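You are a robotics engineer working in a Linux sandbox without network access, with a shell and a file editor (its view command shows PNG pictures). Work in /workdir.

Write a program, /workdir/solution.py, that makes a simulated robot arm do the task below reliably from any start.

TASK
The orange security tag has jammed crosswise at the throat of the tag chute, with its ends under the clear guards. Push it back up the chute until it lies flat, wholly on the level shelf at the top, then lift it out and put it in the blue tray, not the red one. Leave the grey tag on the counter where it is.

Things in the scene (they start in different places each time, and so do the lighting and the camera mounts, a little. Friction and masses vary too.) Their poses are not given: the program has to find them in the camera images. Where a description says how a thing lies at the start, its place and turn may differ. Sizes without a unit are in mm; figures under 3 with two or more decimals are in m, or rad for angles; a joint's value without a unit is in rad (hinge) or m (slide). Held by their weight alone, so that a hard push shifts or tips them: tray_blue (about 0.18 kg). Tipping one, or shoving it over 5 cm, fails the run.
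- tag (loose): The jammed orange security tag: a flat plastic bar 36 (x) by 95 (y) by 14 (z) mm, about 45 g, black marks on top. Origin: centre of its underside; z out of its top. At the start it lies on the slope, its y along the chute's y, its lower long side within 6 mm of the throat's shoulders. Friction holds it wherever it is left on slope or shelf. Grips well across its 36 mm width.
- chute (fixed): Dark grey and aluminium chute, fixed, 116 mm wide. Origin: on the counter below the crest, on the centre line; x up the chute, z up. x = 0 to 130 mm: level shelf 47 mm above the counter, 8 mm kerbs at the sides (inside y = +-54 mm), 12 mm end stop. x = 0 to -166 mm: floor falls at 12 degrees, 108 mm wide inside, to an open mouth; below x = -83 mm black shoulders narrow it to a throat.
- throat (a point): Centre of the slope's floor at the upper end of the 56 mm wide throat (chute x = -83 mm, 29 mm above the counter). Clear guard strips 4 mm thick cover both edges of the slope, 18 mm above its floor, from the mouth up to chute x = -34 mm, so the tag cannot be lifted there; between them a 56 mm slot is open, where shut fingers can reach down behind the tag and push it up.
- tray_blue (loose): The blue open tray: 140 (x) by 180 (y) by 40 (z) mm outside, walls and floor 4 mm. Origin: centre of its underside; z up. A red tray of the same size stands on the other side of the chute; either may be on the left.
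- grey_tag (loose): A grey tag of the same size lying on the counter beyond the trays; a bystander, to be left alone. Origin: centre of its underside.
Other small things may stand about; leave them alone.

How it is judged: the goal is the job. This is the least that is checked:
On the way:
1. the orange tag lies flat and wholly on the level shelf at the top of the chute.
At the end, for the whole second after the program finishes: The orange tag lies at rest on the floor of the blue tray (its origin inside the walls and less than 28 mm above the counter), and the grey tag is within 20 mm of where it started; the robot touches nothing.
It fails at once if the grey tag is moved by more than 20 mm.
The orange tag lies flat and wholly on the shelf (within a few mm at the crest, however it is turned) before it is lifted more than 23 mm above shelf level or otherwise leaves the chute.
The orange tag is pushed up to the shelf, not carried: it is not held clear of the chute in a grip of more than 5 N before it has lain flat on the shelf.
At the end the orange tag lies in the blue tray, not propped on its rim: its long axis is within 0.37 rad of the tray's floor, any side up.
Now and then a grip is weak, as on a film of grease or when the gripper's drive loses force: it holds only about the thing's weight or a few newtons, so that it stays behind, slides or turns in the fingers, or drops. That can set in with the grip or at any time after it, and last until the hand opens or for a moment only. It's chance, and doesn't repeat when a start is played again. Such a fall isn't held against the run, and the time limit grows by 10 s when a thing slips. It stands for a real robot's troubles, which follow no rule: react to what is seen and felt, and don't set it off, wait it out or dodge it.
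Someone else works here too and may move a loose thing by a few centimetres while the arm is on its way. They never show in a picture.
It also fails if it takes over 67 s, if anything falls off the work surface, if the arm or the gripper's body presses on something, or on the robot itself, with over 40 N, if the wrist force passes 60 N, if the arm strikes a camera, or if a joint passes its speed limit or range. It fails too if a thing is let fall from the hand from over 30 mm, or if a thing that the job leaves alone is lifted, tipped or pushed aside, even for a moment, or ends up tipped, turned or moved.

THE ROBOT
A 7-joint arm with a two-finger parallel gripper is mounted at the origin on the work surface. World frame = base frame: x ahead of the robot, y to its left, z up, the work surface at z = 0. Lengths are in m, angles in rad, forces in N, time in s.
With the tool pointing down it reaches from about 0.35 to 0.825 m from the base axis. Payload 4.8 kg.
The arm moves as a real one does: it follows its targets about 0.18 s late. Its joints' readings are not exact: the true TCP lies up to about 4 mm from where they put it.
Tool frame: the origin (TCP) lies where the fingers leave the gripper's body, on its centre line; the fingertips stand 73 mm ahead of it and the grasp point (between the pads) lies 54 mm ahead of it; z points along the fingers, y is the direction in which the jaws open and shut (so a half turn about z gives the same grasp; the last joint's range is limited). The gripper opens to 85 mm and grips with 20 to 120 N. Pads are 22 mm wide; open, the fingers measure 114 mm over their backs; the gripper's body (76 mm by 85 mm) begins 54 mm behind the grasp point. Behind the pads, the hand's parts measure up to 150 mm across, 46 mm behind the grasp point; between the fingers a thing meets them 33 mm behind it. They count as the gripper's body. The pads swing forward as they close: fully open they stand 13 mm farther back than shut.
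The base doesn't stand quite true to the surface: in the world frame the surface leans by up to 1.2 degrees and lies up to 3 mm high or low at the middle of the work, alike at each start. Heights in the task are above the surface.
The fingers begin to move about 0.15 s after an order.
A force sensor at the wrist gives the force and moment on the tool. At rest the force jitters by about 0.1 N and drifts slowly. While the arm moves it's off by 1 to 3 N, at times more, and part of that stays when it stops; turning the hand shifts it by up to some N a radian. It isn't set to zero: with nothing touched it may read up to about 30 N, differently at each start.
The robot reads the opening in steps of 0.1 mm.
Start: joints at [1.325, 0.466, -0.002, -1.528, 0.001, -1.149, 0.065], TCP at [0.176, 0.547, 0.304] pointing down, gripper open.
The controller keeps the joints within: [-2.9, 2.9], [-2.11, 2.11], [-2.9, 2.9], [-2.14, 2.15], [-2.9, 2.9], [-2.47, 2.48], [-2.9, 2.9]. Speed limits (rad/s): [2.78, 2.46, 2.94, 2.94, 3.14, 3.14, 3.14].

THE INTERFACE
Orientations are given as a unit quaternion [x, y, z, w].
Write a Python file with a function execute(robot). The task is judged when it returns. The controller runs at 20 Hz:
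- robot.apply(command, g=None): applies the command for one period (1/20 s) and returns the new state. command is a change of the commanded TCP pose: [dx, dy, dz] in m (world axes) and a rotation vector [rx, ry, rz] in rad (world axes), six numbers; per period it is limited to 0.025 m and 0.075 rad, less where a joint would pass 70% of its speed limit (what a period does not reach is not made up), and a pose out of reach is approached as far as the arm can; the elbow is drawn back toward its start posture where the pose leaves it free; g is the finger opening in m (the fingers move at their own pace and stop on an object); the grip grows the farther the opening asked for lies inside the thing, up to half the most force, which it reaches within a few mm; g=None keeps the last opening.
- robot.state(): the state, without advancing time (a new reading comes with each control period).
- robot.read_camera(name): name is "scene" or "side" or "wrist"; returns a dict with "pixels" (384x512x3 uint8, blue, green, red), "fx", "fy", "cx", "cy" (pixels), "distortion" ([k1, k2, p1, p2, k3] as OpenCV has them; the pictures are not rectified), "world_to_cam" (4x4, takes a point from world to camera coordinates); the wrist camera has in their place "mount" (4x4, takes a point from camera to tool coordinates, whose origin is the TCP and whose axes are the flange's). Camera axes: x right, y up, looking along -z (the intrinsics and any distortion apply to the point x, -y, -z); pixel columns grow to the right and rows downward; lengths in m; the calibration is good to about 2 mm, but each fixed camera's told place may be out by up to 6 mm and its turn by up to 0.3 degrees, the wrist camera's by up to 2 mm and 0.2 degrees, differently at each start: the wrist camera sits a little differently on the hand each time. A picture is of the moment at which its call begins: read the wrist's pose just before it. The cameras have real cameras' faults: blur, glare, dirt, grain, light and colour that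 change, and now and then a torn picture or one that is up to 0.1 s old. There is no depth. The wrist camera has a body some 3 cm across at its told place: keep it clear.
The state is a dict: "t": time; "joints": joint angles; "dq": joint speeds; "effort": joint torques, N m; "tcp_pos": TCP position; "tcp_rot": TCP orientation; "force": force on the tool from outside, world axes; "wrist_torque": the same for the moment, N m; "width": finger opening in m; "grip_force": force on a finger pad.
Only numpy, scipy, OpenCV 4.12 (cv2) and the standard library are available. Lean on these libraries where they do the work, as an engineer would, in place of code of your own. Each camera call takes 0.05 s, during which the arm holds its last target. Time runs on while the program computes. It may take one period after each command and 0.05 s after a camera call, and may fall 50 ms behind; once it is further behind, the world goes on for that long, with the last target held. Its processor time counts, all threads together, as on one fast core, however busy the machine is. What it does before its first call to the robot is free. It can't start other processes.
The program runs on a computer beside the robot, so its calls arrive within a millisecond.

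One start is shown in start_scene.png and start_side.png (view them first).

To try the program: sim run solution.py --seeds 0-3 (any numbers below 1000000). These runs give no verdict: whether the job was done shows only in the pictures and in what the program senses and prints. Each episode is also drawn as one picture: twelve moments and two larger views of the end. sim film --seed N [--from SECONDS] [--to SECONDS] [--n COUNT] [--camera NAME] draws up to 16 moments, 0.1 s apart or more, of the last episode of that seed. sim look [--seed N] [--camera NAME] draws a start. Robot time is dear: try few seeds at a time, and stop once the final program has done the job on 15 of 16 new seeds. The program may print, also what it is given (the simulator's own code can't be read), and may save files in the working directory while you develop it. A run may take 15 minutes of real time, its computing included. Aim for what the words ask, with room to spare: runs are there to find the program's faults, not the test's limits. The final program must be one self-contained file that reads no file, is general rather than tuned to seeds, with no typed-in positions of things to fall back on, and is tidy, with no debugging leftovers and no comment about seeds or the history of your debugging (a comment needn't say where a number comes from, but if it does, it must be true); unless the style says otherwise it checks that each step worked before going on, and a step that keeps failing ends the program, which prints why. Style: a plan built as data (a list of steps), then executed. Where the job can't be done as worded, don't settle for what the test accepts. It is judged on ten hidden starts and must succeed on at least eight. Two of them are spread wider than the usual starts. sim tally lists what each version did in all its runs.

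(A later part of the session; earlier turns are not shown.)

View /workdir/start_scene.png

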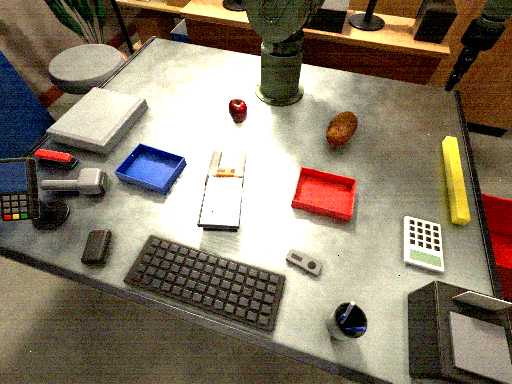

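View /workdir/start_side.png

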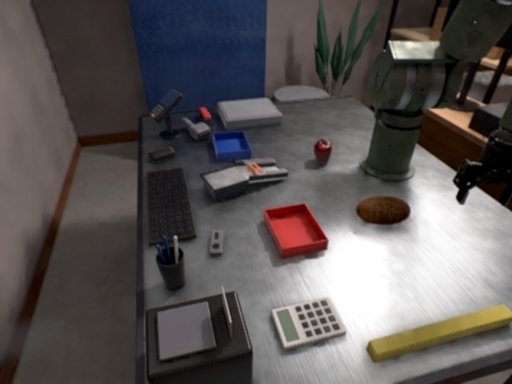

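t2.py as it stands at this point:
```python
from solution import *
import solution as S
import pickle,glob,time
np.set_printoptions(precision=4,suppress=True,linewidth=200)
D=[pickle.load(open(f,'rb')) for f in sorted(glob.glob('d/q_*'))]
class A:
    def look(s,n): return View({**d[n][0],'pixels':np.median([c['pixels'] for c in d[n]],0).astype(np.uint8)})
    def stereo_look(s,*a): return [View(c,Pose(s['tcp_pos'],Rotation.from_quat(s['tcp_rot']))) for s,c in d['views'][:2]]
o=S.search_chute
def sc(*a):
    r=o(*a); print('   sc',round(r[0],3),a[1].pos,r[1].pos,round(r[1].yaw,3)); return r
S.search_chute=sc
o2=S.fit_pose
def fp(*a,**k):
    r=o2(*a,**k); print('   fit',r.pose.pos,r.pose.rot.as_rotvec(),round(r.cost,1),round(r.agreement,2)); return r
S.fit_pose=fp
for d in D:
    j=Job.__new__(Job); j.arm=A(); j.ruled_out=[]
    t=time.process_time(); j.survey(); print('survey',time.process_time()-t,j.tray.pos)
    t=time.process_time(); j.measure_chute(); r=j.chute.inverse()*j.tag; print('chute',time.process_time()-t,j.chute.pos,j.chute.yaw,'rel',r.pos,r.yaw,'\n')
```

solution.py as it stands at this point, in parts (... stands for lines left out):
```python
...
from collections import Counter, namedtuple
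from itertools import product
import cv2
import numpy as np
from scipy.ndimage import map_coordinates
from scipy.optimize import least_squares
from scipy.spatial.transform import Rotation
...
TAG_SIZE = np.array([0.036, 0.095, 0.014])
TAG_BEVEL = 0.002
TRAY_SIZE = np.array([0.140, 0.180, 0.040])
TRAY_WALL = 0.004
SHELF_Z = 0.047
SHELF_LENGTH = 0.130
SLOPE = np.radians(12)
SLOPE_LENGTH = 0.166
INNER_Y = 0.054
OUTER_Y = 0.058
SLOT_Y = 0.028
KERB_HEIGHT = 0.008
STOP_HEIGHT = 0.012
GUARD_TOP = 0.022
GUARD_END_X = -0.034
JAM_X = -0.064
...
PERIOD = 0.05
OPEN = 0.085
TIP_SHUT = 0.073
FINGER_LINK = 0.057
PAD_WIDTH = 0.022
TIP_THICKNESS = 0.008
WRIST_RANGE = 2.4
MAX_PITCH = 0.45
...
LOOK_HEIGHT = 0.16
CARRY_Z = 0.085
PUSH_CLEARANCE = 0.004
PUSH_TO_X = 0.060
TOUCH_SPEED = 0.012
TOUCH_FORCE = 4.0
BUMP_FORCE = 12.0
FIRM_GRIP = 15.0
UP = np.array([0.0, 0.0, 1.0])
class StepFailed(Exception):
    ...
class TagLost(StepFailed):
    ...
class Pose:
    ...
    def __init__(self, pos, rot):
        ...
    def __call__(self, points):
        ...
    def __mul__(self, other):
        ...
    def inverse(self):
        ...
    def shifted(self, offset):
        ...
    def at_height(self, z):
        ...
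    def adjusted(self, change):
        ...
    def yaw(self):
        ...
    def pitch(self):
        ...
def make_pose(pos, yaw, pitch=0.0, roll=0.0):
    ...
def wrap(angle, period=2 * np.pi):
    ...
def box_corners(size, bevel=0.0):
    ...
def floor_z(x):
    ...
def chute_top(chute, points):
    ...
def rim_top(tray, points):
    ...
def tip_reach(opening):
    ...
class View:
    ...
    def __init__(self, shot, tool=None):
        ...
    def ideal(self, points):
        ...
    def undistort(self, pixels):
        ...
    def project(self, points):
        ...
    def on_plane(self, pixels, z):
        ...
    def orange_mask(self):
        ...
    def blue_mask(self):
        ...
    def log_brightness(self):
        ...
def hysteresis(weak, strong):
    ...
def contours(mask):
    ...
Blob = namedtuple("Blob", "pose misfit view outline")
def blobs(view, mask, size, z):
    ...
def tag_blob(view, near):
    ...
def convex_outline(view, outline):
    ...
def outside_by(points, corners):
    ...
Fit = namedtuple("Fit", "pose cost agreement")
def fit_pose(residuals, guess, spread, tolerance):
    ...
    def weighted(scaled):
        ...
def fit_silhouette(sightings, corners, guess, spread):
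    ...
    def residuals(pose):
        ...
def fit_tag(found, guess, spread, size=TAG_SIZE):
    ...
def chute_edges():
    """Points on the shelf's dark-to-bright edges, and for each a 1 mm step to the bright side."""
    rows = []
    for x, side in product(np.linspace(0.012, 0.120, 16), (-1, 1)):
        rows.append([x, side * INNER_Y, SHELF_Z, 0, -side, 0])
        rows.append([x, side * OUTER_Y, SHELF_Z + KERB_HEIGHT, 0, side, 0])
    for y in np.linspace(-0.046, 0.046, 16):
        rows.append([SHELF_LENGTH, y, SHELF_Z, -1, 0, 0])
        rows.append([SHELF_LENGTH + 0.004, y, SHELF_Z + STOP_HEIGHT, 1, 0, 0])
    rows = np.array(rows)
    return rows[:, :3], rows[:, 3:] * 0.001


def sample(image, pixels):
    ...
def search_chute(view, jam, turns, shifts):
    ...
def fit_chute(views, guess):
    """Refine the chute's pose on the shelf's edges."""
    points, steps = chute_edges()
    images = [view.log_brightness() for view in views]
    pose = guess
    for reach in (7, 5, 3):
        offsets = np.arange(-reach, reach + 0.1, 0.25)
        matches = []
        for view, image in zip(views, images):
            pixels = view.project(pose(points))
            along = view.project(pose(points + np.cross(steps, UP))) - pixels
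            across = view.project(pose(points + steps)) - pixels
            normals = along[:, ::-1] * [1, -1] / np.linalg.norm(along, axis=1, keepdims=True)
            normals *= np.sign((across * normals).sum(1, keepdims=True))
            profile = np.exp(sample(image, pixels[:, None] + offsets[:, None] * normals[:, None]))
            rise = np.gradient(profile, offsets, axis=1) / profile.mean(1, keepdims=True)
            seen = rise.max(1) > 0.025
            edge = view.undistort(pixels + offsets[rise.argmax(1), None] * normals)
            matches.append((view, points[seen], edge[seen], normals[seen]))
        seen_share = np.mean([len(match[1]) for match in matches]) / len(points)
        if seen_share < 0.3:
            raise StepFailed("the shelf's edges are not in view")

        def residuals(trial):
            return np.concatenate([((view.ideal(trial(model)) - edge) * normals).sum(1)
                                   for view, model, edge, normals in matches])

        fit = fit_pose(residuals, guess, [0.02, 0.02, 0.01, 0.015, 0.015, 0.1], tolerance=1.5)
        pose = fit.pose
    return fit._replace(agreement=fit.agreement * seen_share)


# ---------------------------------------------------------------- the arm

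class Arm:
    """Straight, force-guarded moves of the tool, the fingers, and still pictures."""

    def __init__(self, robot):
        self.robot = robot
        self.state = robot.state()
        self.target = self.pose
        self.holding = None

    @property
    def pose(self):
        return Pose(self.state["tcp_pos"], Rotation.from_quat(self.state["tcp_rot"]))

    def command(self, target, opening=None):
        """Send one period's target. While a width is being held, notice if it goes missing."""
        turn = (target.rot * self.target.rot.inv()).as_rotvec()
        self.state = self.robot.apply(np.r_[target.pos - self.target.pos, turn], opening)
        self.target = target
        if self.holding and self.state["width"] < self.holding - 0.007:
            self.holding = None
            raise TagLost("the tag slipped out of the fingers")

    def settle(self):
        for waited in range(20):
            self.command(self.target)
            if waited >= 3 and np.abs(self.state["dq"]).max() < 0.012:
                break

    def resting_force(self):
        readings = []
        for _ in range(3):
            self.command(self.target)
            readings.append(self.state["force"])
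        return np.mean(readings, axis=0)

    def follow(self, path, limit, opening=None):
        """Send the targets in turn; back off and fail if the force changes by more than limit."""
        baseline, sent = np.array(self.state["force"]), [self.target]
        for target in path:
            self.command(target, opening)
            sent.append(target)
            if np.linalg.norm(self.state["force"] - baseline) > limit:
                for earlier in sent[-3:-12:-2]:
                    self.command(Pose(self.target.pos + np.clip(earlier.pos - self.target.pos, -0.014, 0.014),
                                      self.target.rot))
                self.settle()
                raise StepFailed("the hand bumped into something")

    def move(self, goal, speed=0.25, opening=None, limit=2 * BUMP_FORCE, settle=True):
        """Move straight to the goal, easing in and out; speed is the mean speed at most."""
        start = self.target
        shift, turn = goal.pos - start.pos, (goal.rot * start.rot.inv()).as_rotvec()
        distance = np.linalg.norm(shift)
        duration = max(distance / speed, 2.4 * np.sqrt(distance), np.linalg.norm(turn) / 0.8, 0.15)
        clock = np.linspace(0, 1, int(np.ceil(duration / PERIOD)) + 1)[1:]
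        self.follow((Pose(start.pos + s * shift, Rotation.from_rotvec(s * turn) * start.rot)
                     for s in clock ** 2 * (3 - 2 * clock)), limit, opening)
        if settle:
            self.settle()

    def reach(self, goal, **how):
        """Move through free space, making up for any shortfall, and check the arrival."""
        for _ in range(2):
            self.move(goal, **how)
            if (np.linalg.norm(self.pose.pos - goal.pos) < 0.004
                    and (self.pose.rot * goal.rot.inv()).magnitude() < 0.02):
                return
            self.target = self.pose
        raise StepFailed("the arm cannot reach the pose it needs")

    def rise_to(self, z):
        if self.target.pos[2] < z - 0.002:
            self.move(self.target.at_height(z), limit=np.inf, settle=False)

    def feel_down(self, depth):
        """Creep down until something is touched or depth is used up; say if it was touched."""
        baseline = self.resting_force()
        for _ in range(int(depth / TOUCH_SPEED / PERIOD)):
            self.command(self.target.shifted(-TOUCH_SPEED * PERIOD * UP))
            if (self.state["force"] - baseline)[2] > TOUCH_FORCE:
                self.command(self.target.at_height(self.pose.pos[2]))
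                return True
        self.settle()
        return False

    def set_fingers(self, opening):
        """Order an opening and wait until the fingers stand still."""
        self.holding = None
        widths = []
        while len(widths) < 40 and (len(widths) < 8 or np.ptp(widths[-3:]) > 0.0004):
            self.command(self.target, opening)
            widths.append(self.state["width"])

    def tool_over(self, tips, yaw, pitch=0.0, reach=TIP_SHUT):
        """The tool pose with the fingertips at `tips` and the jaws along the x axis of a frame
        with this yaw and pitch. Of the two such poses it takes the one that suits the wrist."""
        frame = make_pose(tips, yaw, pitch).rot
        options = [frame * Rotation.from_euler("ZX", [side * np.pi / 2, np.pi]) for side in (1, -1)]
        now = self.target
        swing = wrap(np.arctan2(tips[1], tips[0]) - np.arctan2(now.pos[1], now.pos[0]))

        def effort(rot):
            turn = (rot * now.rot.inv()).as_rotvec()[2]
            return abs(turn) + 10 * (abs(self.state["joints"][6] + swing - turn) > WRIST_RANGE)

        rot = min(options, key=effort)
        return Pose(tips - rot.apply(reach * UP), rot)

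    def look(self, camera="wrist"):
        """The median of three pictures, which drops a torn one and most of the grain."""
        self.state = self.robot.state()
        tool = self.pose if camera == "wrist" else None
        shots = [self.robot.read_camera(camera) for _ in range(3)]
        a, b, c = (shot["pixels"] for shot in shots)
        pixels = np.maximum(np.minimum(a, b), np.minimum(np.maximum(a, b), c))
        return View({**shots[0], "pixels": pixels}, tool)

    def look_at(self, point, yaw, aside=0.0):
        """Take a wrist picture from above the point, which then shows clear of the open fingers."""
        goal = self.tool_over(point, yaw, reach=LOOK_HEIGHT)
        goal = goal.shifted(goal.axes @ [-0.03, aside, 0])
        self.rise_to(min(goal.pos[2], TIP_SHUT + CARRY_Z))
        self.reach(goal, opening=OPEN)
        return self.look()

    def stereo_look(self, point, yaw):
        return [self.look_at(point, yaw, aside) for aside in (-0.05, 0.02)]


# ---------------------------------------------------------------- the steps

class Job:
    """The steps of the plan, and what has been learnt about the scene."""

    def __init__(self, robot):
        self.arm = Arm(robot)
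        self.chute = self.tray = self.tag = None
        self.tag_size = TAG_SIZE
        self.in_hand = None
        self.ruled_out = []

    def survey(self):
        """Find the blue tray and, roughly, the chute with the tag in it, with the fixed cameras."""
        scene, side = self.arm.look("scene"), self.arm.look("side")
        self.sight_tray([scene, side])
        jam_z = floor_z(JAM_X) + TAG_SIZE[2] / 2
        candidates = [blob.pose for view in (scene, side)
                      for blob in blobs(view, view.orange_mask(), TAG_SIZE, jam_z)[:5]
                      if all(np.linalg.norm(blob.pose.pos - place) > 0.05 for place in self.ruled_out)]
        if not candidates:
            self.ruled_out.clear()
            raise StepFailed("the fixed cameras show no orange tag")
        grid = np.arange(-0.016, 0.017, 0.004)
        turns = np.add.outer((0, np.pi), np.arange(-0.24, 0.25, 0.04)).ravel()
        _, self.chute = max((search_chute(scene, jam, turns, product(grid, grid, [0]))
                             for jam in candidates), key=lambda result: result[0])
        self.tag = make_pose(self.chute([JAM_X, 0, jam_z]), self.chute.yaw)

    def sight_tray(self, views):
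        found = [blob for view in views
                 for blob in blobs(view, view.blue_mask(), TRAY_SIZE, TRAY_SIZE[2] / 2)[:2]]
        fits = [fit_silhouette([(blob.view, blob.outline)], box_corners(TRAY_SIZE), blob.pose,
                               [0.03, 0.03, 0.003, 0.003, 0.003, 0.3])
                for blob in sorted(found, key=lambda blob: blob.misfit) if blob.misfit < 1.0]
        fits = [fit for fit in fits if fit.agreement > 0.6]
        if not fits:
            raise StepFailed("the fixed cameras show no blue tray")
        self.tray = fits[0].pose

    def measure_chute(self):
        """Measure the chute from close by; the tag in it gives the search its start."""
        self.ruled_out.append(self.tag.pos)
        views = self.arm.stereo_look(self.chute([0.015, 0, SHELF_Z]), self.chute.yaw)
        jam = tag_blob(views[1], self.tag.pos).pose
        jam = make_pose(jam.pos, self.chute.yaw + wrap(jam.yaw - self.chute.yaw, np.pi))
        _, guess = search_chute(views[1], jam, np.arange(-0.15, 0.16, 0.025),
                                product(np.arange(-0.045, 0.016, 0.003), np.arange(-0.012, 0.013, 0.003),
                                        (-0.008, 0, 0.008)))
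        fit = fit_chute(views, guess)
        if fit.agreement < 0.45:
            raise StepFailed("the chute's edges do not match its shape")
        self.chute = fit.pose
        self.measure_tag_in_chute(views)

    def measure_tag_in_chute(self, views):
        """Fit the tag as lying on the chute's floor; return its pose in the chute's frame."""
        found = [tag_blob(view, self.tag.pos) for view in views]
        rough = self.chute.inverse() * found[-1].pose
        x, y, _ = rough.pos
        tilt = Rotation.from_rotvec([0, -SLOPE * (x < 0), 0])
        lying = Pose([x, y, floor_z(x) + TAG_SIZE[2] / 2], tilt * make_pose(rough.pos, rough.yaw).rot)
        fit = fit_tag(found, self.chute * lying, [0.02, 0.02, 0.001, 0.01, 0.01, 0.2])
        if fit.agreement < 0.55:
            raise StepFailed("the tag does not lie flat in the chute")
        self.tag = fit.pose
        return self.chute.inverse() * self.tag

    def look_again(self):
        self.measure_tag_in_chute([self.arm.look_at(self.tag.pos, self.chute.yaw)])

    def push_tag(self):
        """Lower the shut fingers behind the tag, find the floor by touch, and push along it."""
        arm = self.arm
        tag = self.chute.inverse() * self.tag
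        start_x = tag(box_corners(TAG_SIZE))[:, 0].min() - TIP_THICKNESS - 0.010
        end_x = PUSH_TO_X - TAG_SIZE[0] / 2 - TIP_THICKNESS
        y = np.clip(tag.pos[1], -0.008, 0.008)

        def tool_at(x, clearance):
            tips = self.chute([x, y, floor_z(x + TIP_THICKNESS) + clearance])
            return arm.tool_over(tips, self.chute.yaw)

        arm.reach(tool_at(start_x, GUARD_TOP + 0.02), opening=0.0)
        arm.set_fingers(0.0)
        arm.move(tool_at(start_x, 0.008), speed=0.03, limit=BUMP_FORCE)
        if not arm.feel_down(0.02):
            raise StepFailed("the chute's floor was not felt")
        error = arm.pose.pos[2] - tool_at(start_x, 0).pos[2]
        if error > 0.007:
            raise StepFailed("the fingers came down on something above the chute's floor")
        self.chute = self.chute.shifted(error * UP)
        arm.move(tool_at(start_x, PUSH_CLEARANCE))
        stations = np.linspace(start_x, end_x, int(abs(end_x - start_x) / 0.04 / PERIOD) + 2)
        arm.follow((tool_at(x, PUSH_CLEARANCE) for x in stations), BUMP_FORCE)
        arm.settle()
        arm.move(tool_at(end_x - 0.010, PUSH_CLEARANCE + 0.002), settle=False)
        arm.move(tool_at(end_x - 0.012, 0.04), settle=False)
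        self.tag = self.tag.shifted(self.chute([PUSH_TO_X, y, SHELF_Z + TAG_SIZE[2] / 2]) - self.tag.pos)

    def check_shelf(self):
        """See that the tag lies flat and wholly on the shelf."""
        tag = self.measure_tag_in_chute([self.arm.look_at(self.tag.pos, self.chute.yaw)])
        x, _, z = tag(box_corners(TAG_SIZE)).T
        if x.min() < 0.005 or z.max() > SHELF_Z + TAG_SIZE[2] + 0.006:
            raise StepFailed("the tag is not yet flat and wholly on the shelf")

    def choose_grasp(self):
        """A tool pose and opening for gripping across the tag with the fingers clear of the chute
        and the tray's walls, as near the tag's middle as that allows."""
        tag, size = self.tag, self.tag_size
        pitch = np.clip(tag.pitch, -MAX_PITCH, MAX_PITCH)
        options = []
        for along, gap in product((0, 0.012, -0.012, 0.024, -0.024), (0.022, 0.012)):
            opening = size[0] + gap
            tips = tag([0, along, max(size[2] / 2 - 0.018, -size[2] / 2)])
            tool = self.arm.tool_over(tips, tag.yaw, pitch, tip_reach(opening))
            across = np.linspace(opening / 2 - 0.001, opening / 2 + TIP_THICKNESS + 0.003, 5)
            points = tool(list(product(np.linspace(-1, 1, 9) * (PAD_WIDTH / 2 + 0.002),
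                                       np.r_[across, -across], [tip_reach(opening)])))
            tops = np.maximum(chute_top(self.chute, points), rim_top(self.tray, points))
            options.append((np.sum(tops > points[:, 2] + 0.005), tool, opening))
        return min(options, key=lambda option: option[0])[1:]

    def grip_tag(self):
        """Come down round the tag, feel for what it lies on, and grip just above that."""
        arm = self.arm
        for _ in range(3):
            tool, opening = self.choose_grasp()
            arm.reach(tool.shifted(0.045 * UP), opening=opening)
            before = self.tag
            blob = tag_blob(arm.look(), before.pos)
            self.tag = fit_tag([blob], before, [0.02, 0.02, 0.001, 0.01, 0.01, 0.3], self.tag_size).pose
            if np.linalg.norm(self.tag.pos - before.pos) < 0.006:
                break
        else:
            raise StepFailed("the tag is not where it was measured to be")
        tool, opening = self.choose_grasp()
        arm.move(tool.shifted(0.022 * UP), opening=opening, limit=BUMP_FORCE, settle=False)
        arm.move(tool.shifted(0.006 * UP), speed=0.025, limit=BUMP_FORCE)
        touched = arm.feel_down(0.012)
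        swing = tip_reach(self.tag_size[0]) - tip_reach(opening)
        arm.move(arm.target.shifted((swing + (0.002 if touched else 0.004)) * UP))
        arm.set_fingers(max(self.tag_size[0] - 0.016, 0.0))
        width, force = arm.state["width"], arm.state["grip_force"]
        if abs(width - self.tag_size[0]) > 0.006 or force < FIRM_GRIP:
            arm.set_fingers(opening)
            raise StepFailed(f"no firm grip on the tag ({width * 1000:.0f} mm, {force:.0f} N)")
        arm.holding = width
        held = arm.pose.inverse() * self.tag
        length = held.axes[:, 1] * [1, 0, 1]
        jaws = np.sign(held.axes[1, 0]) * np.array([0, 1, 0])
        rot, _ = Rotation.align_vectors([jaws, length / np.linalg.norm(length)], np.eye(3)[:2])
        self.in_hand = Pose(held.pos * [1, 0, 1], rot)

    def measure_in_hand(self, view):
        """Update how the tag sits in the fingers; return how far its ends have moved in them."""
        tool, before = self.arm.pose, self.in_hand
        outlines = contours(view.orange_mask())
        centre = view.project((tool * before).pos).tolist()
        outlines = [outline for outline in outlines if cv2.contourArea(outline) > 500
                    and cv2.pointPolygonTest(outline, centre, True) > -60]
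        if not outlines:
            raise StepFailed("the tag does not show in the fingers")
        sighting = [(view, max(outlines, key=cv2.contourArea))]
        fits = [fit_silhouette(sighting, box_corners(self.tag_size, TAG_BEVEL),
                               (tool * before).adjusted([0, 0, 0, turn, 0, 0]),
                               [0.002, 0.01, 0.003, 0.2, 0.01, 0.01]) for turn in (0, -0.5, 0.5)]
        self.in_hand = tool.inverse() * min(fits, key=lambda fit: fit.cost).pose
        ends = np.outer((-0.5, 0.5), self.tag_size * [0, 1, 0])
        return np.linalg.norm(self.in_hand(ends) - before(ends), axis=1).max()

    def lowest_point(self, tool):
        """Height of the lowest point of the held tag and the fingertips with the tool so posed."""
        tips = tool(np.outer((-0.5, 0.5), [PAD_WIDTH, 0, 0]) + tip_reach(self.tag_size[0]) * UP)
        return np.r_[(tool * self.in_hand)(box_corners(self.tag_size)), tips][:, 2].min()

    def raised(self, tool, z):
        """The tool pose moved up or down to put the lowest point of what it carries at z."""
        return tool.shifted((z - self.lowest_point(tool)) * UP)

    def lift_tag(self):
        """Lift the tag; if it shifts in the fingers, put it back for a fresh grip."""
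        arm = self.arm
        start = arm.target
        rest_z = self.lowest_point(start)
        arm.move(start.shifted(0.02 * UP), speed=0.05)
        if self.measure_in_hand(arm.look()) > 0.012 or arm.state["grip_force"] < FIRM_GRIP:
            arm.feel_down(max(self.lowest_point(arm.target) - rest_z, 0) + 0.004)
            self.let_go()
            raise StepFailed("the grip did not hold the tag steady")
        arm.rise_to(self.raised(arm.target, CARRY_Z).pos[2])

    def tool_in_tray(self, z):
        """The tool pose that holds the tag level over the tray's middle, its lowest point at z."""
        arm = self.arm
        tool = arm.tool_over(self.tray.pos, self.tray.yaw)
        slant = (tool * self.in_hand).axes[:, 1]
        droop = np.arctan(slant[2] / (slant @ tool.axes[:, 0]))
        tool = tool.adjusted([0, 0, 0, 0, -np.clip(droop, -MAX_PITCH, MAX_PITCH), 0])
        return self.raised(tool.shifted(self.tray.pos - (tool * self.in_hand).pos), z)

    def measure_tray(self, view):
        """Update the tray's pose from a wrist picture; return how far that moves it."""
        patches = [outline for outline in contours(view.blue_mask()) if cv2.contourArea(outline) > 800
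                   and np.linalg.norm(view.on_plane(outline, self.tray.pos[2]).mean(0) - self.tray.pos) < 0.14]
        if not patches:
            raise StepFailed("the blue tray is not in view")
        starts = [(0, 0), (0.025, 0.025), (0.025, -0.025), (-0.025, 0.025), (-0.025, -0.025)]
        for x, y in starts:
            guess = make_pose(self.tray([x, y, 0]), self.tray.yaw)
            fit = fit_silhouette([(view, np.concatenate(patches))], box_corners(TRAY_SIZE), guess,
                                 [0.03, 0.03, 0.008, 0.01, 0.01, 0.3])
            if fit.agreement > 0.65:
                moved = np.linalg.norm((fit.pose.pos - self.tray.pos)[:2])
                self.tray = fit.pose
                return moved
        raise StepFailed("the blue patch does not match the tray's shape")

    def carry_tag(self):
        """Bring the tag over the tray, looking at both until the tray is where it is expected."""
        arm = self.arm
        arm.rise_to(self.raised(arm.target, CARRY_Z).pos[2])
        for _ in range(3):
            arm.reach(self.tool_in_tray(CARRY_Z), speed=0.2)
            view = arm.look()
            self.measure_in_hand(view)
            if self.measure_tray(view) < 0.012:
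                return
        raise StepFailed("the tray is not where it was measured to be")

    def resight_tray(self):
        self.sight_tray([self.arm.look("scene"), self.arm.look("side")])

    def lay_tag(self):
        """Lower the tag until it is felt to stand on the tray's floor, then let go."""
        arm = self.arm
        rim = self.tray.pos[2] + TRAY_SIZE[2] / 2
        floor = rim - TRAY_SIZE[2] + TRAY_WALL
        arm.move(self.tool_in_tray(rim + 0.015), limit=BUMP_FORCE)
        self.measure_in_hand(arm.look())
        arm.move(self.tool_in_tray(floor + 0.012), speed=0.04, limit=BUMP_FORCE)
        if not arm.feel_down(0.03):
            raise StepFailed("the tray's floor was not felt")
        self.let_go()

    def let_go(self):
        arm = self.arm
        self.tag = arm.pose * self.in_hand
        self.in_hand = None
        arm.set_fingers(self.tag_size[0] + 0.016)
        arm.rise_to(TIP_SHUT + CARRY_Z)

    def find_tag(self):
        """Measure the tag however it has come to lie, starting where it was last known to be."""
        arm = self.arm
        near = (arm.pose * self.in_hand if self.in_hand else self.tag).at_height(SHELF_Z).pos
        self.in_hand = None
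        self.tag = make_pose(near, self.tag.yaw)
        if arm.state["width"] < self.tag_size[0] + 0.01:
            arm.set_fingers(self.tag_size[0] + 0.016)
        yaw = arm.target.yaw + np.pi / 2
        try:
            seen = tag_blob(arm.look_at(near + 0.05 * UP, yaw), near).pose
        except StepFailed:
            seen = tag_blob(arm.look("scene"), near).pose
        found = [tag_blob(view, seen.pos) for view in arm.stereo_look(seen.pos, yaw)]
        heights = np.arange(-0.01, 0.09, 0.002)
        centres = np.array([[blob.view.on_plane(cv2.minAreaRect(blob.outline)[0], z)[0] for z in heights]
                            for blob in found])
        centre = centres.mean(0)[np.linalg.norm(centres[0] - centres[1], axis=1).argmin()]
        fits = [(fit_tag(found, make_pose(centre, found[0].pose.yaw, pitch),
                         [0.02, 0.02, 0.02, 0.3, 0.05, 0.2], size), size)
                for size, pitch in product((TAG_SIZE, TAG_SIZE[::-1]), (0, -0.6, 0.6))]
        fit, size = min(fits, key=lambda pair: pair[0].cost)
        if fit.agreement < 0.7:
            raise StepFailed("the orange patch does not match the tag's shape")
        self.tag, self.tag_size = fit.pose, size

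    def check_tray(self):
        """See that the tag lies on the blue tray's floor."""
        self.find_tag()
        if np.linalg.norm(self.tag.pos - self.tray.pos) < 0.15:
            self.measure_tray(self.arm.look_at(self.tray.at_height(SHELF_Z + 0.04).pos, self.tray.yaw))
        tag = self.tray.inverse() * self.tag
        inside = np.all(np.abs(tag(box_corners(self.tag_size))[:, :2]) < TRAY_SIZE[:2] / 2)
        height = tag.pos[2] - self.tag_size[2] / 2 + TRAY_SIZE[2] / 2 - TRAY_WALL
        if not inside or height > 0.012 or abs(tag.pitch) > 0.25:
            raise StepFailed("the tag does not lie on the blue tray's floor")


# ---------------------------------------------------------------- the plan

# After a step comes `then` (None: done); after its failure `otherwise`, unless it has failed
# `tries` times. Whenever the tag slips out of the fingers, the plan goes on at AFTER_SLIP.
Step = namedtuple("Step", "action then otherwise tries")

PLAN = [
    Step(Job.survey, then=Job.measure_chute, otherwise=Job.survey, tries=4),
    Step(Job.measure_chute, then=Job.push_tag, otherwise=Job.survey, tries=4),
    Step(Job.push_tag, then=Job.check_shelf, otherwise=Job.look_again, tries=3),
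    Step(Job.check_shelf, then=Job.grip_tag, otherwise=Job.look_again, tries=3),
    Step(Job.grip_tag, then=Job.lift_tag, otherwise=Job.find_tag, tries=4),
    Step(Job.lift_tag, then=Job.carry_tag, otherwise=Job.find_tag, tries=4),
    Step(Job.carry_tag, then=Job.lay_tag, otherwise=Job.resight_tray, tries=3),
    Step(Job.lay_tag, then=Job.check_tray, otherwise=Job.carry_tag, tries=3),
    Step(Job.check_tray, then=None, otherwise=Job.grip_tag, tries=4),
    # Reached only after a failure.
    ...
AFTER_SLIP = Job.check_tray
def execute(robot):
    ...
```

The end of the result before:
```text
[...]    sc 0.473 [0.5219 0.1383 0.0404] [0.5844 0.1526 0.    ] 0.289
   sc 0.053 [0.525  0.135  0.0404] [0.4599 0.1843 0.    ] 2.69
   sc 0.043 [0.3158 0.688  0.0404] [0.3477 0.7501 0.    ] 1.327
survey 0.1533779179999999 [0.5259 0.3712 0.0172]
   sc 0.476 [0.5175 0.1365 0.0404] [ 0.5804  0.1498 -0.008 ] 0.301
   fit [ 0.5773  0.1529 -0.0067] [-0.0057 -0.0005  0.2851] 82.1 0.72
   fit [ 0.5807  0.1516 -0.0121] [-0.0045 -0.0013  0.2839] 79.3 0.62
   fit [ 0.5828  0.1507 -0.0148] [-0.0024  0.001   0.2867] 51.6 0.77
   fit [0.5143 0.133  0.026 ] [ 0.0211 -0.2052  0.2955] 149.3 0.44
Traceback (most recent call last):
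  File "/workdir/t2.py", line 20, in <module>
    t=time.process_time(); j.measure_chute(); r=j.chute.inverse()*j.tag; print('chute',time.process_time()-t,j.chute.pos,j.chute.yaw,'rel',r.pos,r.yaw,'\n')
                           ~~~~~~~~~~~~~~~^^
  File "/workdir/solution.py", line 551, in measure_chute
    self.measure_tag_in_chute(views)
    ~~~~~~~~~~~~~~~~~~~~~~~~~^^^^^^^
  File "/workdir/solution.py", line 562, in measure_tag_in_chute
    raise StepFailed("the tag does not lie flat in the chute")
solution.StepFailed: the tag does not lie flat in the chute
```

```bash
cd /workdir; cat > t3.py <<'E'
from solution import *
import pickle,glob
D=[pickle.load(open(f,'rb')) for f in sorted(glob.glob('d/q_*'))]
P=[([ 0.599 ,  0.0177,-0.0035],-.276),([0.5613 , 0.0216,-0.004 ],.06),([0.5729,-0.1201,-0.0027],-.234),([0.5773 , 0.1529,-0.0067],.285),([0.6309,-0.0813,-0.0037],-.113),([0.5577,-0.0639,-0.0039],-.234)]
out=[]
for d,(p,y) in zip(D,P):
    s,c=d['views'][1]; v=View(c,Pose(s['tcp_pos'],Rotation.from_quat(s['tcp_rot']))); ch=make_pose(p,y)
    im=cv2.resize(c['pixels'],None,fx=3,fy=3,interpolation=cv2.INTER_CUBIC)
    im=(255*(im/255.)**.7).astype(np.uint8)
    for q in v.project(ch(chute_edges()[0])): cv2.circle(im,(int(q[0]*3+1.5),int(q[1]*3+1.5)),1,(0,0,255),-1)
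    out.append(im[30:810,660:])
cv2.imwrite('d/m.png',np.vstack([np.hstack(out[:2]),np.hstack(out[2:4])]))
E
python3 t3.py
```

View /workdir/d/m.png

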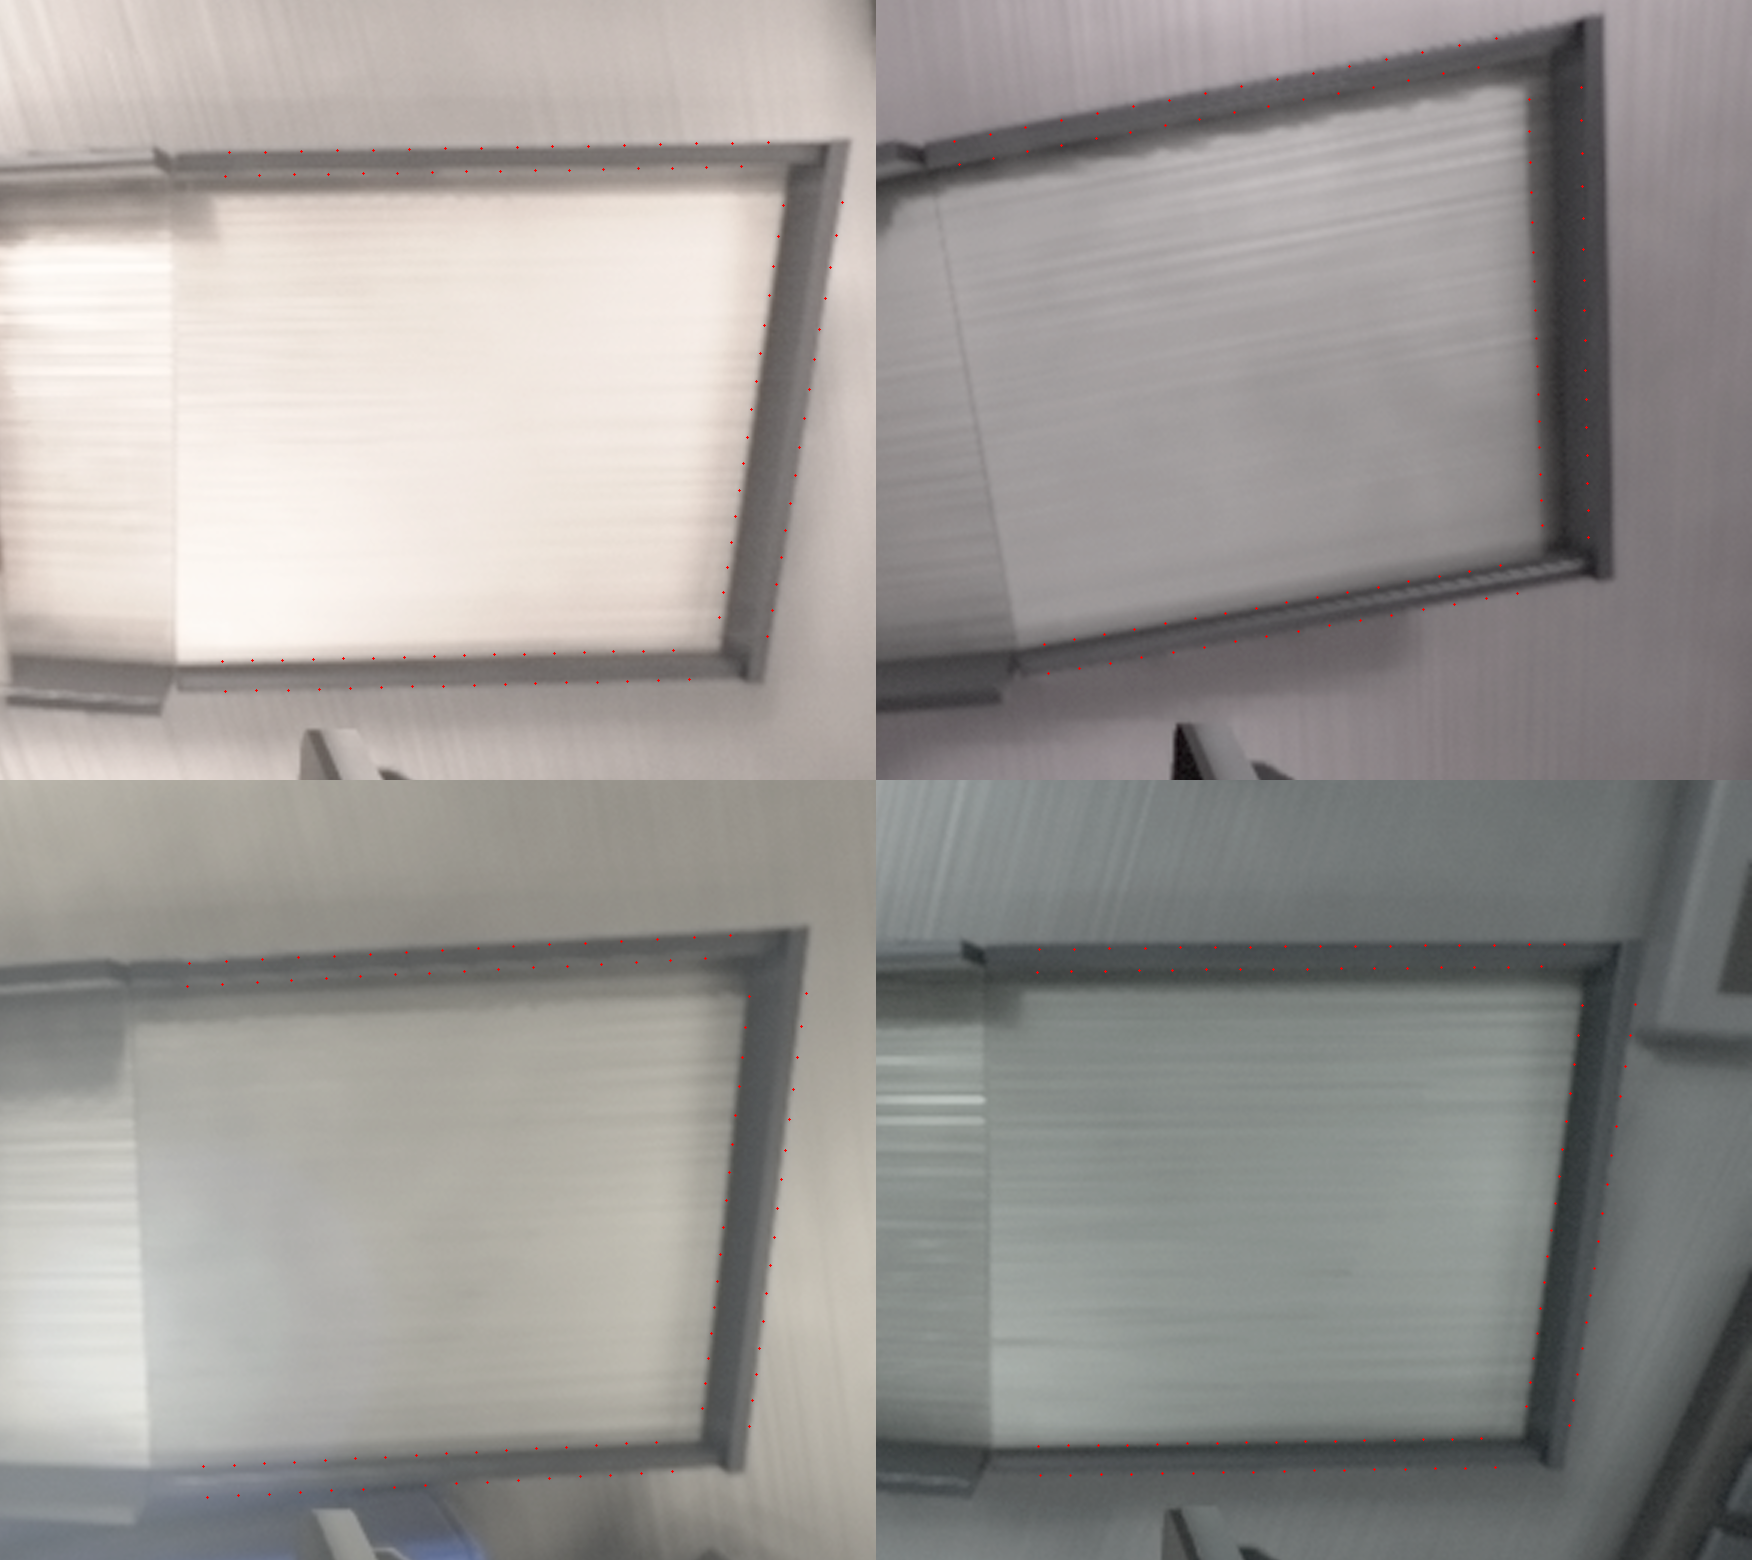

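```bash
cd /workdir; python3 - <<'E'
s=open('solution.py').read()
s=s.replace('''    """Points on the shelf's dark-to-bright edges, and for each a 1 mm step to the bright side."""''','''    """Points on the edges of the shelf's dark kerbs, inner and outer by turns, and for each a
    1 mm step to the edge's bright side."""''')
s=s.replace('''    """Refine the chute's pose on the shelf's edges."""
    points, steps = chute_edges()
    images = [view.log_brightness() for view in views]
    pose = guess
    for reach in (7, 5, 3):
''','''    """Refine the chute's pose on the kerbs' edges: the outer ones first, as shadows on the shelf
    can pass for the inner ones."""
    images = [view.log_brightness() for view in views]
    pose = guess
    outer, both = slice(1, None, 2), slice(None)
    for reach, which in ((11, outer), (5, outer), (3, both)):
        points, steps = (part[which] for part in chute_edges())
''')
s=s.replace("[0.02, 0.02, 0.001, 0.01, 0.01, 0.2])\n        if fit.agreement < 0.55","[0.02, 0.02, 0.001, 0.01, 0.01, 0.2])\n        if fit.agreement < 0.4")
open('solution.py','w').write(s)
E
OMP_NUM_THREADS=1 python3 t2.py | grep -v sc
cat > tail.py <<'E'

# ======== development harness
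import pickle as _pk, time as _tm
np.set_printoptions(precision=4,suppress=True,linewidth=200)
_L={'log':[],'views':[],'fits':[]}
_exec=execute
def _wrap(step):
    f=step.action
    return f
_fp=fit_pose
def fit_pose(*a,**k):
    r=_fp(*a,**k)
    if VERB: print('     fit',r.pose.pos,'yaw %.3f pitch %.3f cost %.1f agr %.2f'%(r.pose.yaw,r.pose.pitch,r.cost,r.agreement))
    return r
_cmd=Arm.command
def _c(self,t,o=None):
    if HOOK: o=HOOK(self,t,o)
    try: _cmd(self,t,o)
    finally: _L['log'].append((_cur[0],t.pos,self.state))
Arm.command=_c
_vi=View.__init__
def _v(self,shot,tool=None):
    _vi(self,shot,tool); _L['views'].append((_cur[0],shot,None if tool is None else (tool.pos,tool.rot.as_quat())))
View.__init__=_v
_fd=Arm.feel_down
def _f(self,d):
    z=self.pose.pos[2]; r=_fd(self,d); print('     feel',r,'after %.1f mm, z %.4f'%((z-self.pose.pos[2])*1000,self.pose.pos[2])); return r
Arm.feel_down=_f
_mh=Job.measure_in_hand
def _m(self,v):
    r=_mh(self,v); print('     in hand moved %.1f mm'%(r*1000),self.in_hand.pos,self.in_hand.axes[:,1]); return r
Job.measure_in_hand=_m
_cur=['']
_W={}
def _mk(f):
    def g(job):
        _cur[0]=f.__name__; _J[0]=job
        try: f(job)
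        finally:
            m=''
            if job.chute and job.tag:
                r=(job.chute if f.__name__ not in('lay_tag','check_tray') else job.tray).inverse()*job.tag
                m='rel %s yaw %.3f pitch %.2f'%(r.pos,r.yaw,r.pitch)
            if f.__name__ in('survey','measure_chute','push_tag'): m+=' chute %s %s'%(job.chute.pos,job.chute.rot.as_rotvec())
            if f.__name__ in('survey','carry_tag','check_tray'): m+=' tray %s %.2f'%(job.tray.pos,job.tray.yaw)
            print('  [%.1f] %s'%(job.arm.robot.state()['t'],f.__name__),m,'w %.4f g %.0f'%(job.arm.state['width'],job.arm.state['grip_force']))
    g.__name__=f.__name__
    return g
_J=[None]
for s_ in PLAN: _W[s_.action]=_mk(s_.action)
PLAN=[Step(_W[s.action],_W.get(s.then),_W[s.otherwise],s.tries) for s in PLAN]; AFTER_SLIP=_W[AFTER_SLIP]
def execute(robot):
    try: _exec(robot)
    finally:
        n='d/r_%d.pkl'%_tm.time_ns(); print(n); _pk.dump(_L,open(n,'wb'))
E
(cat solution.py; echo "VERB=True;HOOK=None"; cat tail.py) > dev.py; sim run dev.py --seeds 0-1
```

```text
   fit [ 0.4271 -0.2671  0.0211] [-0.0002  0.0002 -0.1983] 16.5 0.91
   fit [ 0.4425 -0.2436  0.0206] [-0.0004  0.     -0.1406] 39.9 0.46
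survey 0.10190522799999999 [ 0.4271 -0.2671  0.0211]
   fit [ 0.5991  0.0176 -0.0025] [-0.0063  0.0018 -0.2777] 9.5 0.97
   fit [ 0.599   0.0176 -0.0024] [-0.005   0.0016 -0.277 ] 6.0 0.99
   fit [ 0.5989  0.0177 -0.0023] [-0.0035  0.003  -0.2767] 14.4 0.97
   fit [0.539  0.0371 0.0378] [-0.0308 -0.2039 -0.2614] 53.8 0.91
chute 0.19971557400000006 [ 0.5989  0.0177 -0.0023] -0.2767041062214527 rel [-0.063   0.0021  0.04  ] 0.01394865550499076 

   fit [ 0.5516 -0.2644  0.0206] [-0.0001  0.0001  0.0031] 3.5 1.0
   fit [ 0.5472 -0.2671  0.0206] [-0.0004  0.      0.0312] 23.0 0.8
survey 0.12682189700000002 [ 0.5516 -0.2644  0.0206]
   fit [ 0.5662  0.0224 -0.0034] [-0.0048  0.0022  0.06  ] 28.9 0.81
   fit [ 0.5663  0.0221 -0.0035] [-0.0049  0.001   0.0605] 15.3 0.91
   fit [ 0.5659  0.0216 -0.0041] [-0.0019  0.0062  0.061 ] 52.2 0.6
   fit [0.5023 0.0177 0.0367] [ 0.0099 -0.1994  0.0339] 79.2 0.88
chute 0.19032746700000003 [ 0.5659  0.0216 -0.0041] 0.061054123040635885 rel [-0.064  -0.      0.0404] -0.026381119054530177 

   fit [ 0.5475 -0.3009  0.019 ] [ 0.0002 -0.0001 -0.1521] 8.0 0.99
survey 0.09512004299999999 [ 0.5475 -0.3009  0.019 ]
   fit [ 0.5728 -0.1195 -0.002 ] [-0.0034 -0.001  -0.233 ] 20.7 0.89
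   fit [ 0.5724 -0.1197 -0.0017] [-0.0027  0.0006 -0.2314] 15.1 0.91
   fit [ 0.5722 -0.1193 -0.0014] [-0.0007  0.0004 -0.2326] 20.0 0.93
   fit [ 0.5098 -0.1046  0.0372] [-0.0169 -0.2125 -0.2728] 143.9 0.55
chute 0.18791531500000003 [ 0.5722 -0.1193 -0.0014] -0.23260430024221582 rel [-0.0642 -0.0001  0.0386] -0.03993575472152138 

   fit [0.5259 0.3712 0.0172] [-0.     -0.0004 -0.0086] 35.7 0.88
   fit [0.5225 0.3824 0.0193] [-0.0001 -0.     -0.0153] 8.9 1.0
survey 0.12666819699999987 [0.5259 0.3712 0.0172]
   fit [ 0.5768  0.1542 -0.0068] [-0.0014 -0.0048  0.2763] 29.5 0.69
   fit [ 0.5771  0.1545 -0.0076] [ 0.0002 -0.0066  0.2736] 29.4 0.69
   fit [ 0.5769  0.1534 -0.006 ] [-0.0061  0.0027  0.2803] 32.2 0.83
   fit [0.5162 0.1357 0.0354] [ 0.0213 -0.2031  0.2818] 97.6 0.58
chute 0.197173512 [ 0.5769  0.1534 -0.006 ] 0.2802778218361775 rel [-0.0635 -0.0005  0.0412] 0.0017657533881938212 

   fit [ 0.5435 -0.3411  0.0204] [-0.0001  0.     -0.1077] 3.1 1.0
survey 0.16278827500000004 [ 0.5435 -0.3411  0.0204]
   fit [ 0.6325 -0.0809 -0.0028] [-0.0028 -0.0002 -0.1183] 43.1 0.74
   fit [ 0.6331 -0.0807 -0.0025] [-0.0005 -0.0001 -0.1203] 15.5 0.85
   fit [ 0.6311 -0.0801 -0.0019] [ 0.0054  0.0022 -0.1193] 31.5 0.85
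   fit [ 0.5679 -0.0736  0.0386] [-0.0003 -0.2054 -0.1647] 47.2 0.93
chute 0.20323452600000014 [ 0.6311 -0.0801 -0.0019] -0.11933780112047089 rel [-0.0636 -0.0008  0.0404] -0.04419652074970802 

   fit [0.5574 0.4145 0.0171] [ 0.0005 -0.0001 -0.0128] 52.3 0.69
   fit [0.5573 0.4125 0.0182] [-0.     -0.0001 -0.0258] 10.6 1.0
survey 0.1697872100000002 [0.5574 0.4145 0.0171]
   fit [ 0.557  -0.0633 -0.0028] [-0.0046  0.0015 -0.2408] 15.2 0.9
   fit [ 0.5571 -0.0634 -0.0028] [-0.0046  0.0017 -0.2401] 14.6 0.9
   fit [ 0.5577 -0.064  -0.0037] [-0.0043  0.0048 -0.2357] 23.1 0.91
   fit [ 0.4944 -0.05    0.0355] [-0.0236 -0.2062 -0.2633] 53.4 0.83
chute 0.19890109299999992 [ 0.5577 -0.064  -0.0037] -0.23571023823276246 rel [-0.065  -0.0014  0.039 ] -0.02812673370416723 

seed 0: ran (27.98 s, 0.23 s of it while the program computed)
  peaks (forces smoothed over 0.04 s; joint_speed as a share of its limit): {'wrist_N': 51.91, 'joint_speed': 0.28}
  printed:
         fit [ 0.4271 -0.2671  0.0211] yaw -0.198 pitch -0.000 cost 16.5 agr 0.91
         fit [ 0.4425 -0.2436  0.0206] yaw -0.141 pitch -0.000 cost 39.9 agr 0.46
      [0.3] survey rel [-0.064   0.      0.0404] yaw -0.000 pitch 0.00 chute [0.5936 0.0142 0.    ] [ 0.      0.     -0.2608] tray [ 0.4271 -0.2671  0.0211] -0.20 w 0.0854 g 0
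         fit [ 0.5993  0.0172 -0.0037] yaw -0.280 pitch -0.006 cost 13.1 agr 0.96
         fit [ 0.5992  0.0171 -0.0037] yaw -0.279 pitch -0.007 cost 13.0 agr 0.96
         fit [ 0.5988  0.0174 -0.0028] yaw -0.278 pitch -0.008 cost 22.7 agr 0.97
         fit [0.5392 0.037  0.0379] yaw -0.260 pitch -0.009 cost 73.3 agr 0.71
      [6.2] measure_chute rel [-0.0631  0.0022  0.0401] yaw 0.018 pitch -0.00 chute [ 0.5988  0.0174 -0.0028] [-0.0059  0.0123 -0.2777] w 0.0850 g 0
         feel True after 11.9 mm, z 0.0954
      [12.7] push_tag rel [-0.0632  0.0022  0.0432] yaw 0.018 pitch -0.00 chute [ 0.5988  0.0174 -0.006 ] [-0.0059  0.0123 -0.2777] w 0.0000 g 0
    12.7 s, push_tag: the hand bumped into something
         fit [0.563  0.0333 0.0407] yaw -0.224 pitch -0.019 cost 21.5 agr 0.93
      [14.5] look_again rel [-0.0393  0.0051  0.0462] yaw 0.053 pitch -0.01 w 0.0850 g 0
         feel True after 8.6 mm, z 0.1001
      [19.7] push_tag rel [-0.0393  0.0051  0.046 ] yaw 0.053 pitch -0.01 chute [ 0.5988  0.0174 -0.0057] [-0.0059  0.0123 -0.2777] w 0.0000 g 0
    19.7 s, push_tag: the hand bumped into something
         fit [0.5629 0.0328 0.041 ] yaw -0.231 pitch -0.018 cost 24.4 agr 0.93
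      [21.4] look_again rel [-0.0392  0.0047  0.0463] yaw 0.047 pitch -0.01 w 0.0850 g 0
         feel True after 9.0 mm, z 0.1001
      [26.7] push_tag rel [-0.0393  0.0047  0.0464] yaw 0.047 pitch -0.01 chute [ 0.5988  0.0174 -0.0058] [-0.0059  0.0123 -0.2777] w 0.0000 g 0
    26.7 s, push_tag: the hand bumped into something
    Stopped: push_tag failed 3 times.
    d/r_1799214491778726103.pkl
seed 1: ran (26.38 s, 0.33 s of it while the program computed)
  peaks (forces smoothed over 0.04 s; joint_speed as a share of its limit): {'wrist_N': 50.97, 'joint_speed': 0.36}
  printed:
         fit [0.5259 0.3712 0.0172] yaw -0.009 pitch -0.000 cost 35.7 agr 0.88
         fit [0.5225 0.3824 0.0193] yaw -0.015 pitch -0.000 cost 8.9 agr 1.00
      [0.4] survey rel [-0.064   0.      0.0404] yaw -0.000 pitch 0.00 chute [0.5844 0.1526 0.    ] [0.     0.     0.2886] tray [0.5259 0.3712 0.0172] -0.01 w 0.0854 g 0
         fit [ 0.5796  0.1552 -0.0126] yaw 0.278 pitch -0.002 cost 23.8 agr 0.80
         fit [ 0.5796  0.1552 -0.0125] yaw 0.278 pitch -0.001 cost 19.2 agr 0.86
         fit [ 0.5779  0.1539 -0.0088] yaw 0.277 pitch -0.008 cost 34.1 agr 0.82
         fit [0.5138 0.1349 0.0321] yaw 0.268 pitch -0.009 cost 95.2 agr 0.64
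      [4.9] measure_chute rel [-0.0667 -0.001   0.041 ] yaw -0.009 pitch -0.00 chute [ 0.5779  0.1539 -0.0088] [-0.0075 -0.0033  0.2772] w 0.0850 g 0
         feel True after 6.2 mm, z 0.0933
      [10.7] push_tag rel [-0.0667 -0.001   0.0383] yaw -0.009 pitch -0.00 chute [ 0.5779  0.1539 -0.006 ] [-0.0075 -0.0033  0.2772] w 0.0000 g 0
    10.7 s, push_tag: the hand bumped into something
         fit [0.5167 0.1366 0.0347] yaw 0.281 pitch -0.009 cost 32.5 agr 0.77
      [12.4] look_again rel [-0.0634 -0.0002  0.0409] yaw 0.004 pitch -0.00 w 0.0850 g 0
         feel True after 9.1 mm, z 0.0938
      [17.5] push_tag rel [-0.0634 -0.0002  0.0411] yaw 0.004 pitch -0.00 chute [ 0.5779  0.1539 -0.0062] [-0.0075 -0.0033  0.2772] w 0.0000 g 0
    17.5 s, push_tag: the hand bumped into something
         fit [0.516  0.1363 0.0344] yaw 0.270 pitch -0.007 cost 40.3 agr 0.58
      [19.2] look_again rel [-0.0642 -0.0003  0.0408] yaw -0.007 pitch 0.00 w 0.0850 g 0
         feel True after 8.6 mm, z 0.0938
      [25.1] push_tag rel [-0.0642 -0.0003  0.0406] yaw -0.007 pitch 0.00 chute [ 0.5779  0.1539 -0.0061] [-0.0075 -0.0033  0.2772] w 0.0000 g 0
    25.1 s, push_tag: the hand bumped into something
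    Stopped: push_tag failed 3 times.
    d/r_1799214491299532180.pkl
seed 0 drawn, picture: /workdir/pics/film_9_0.png
seed 1 drawn, picture: /workdir/pics/film_9_1.png
2 run
```

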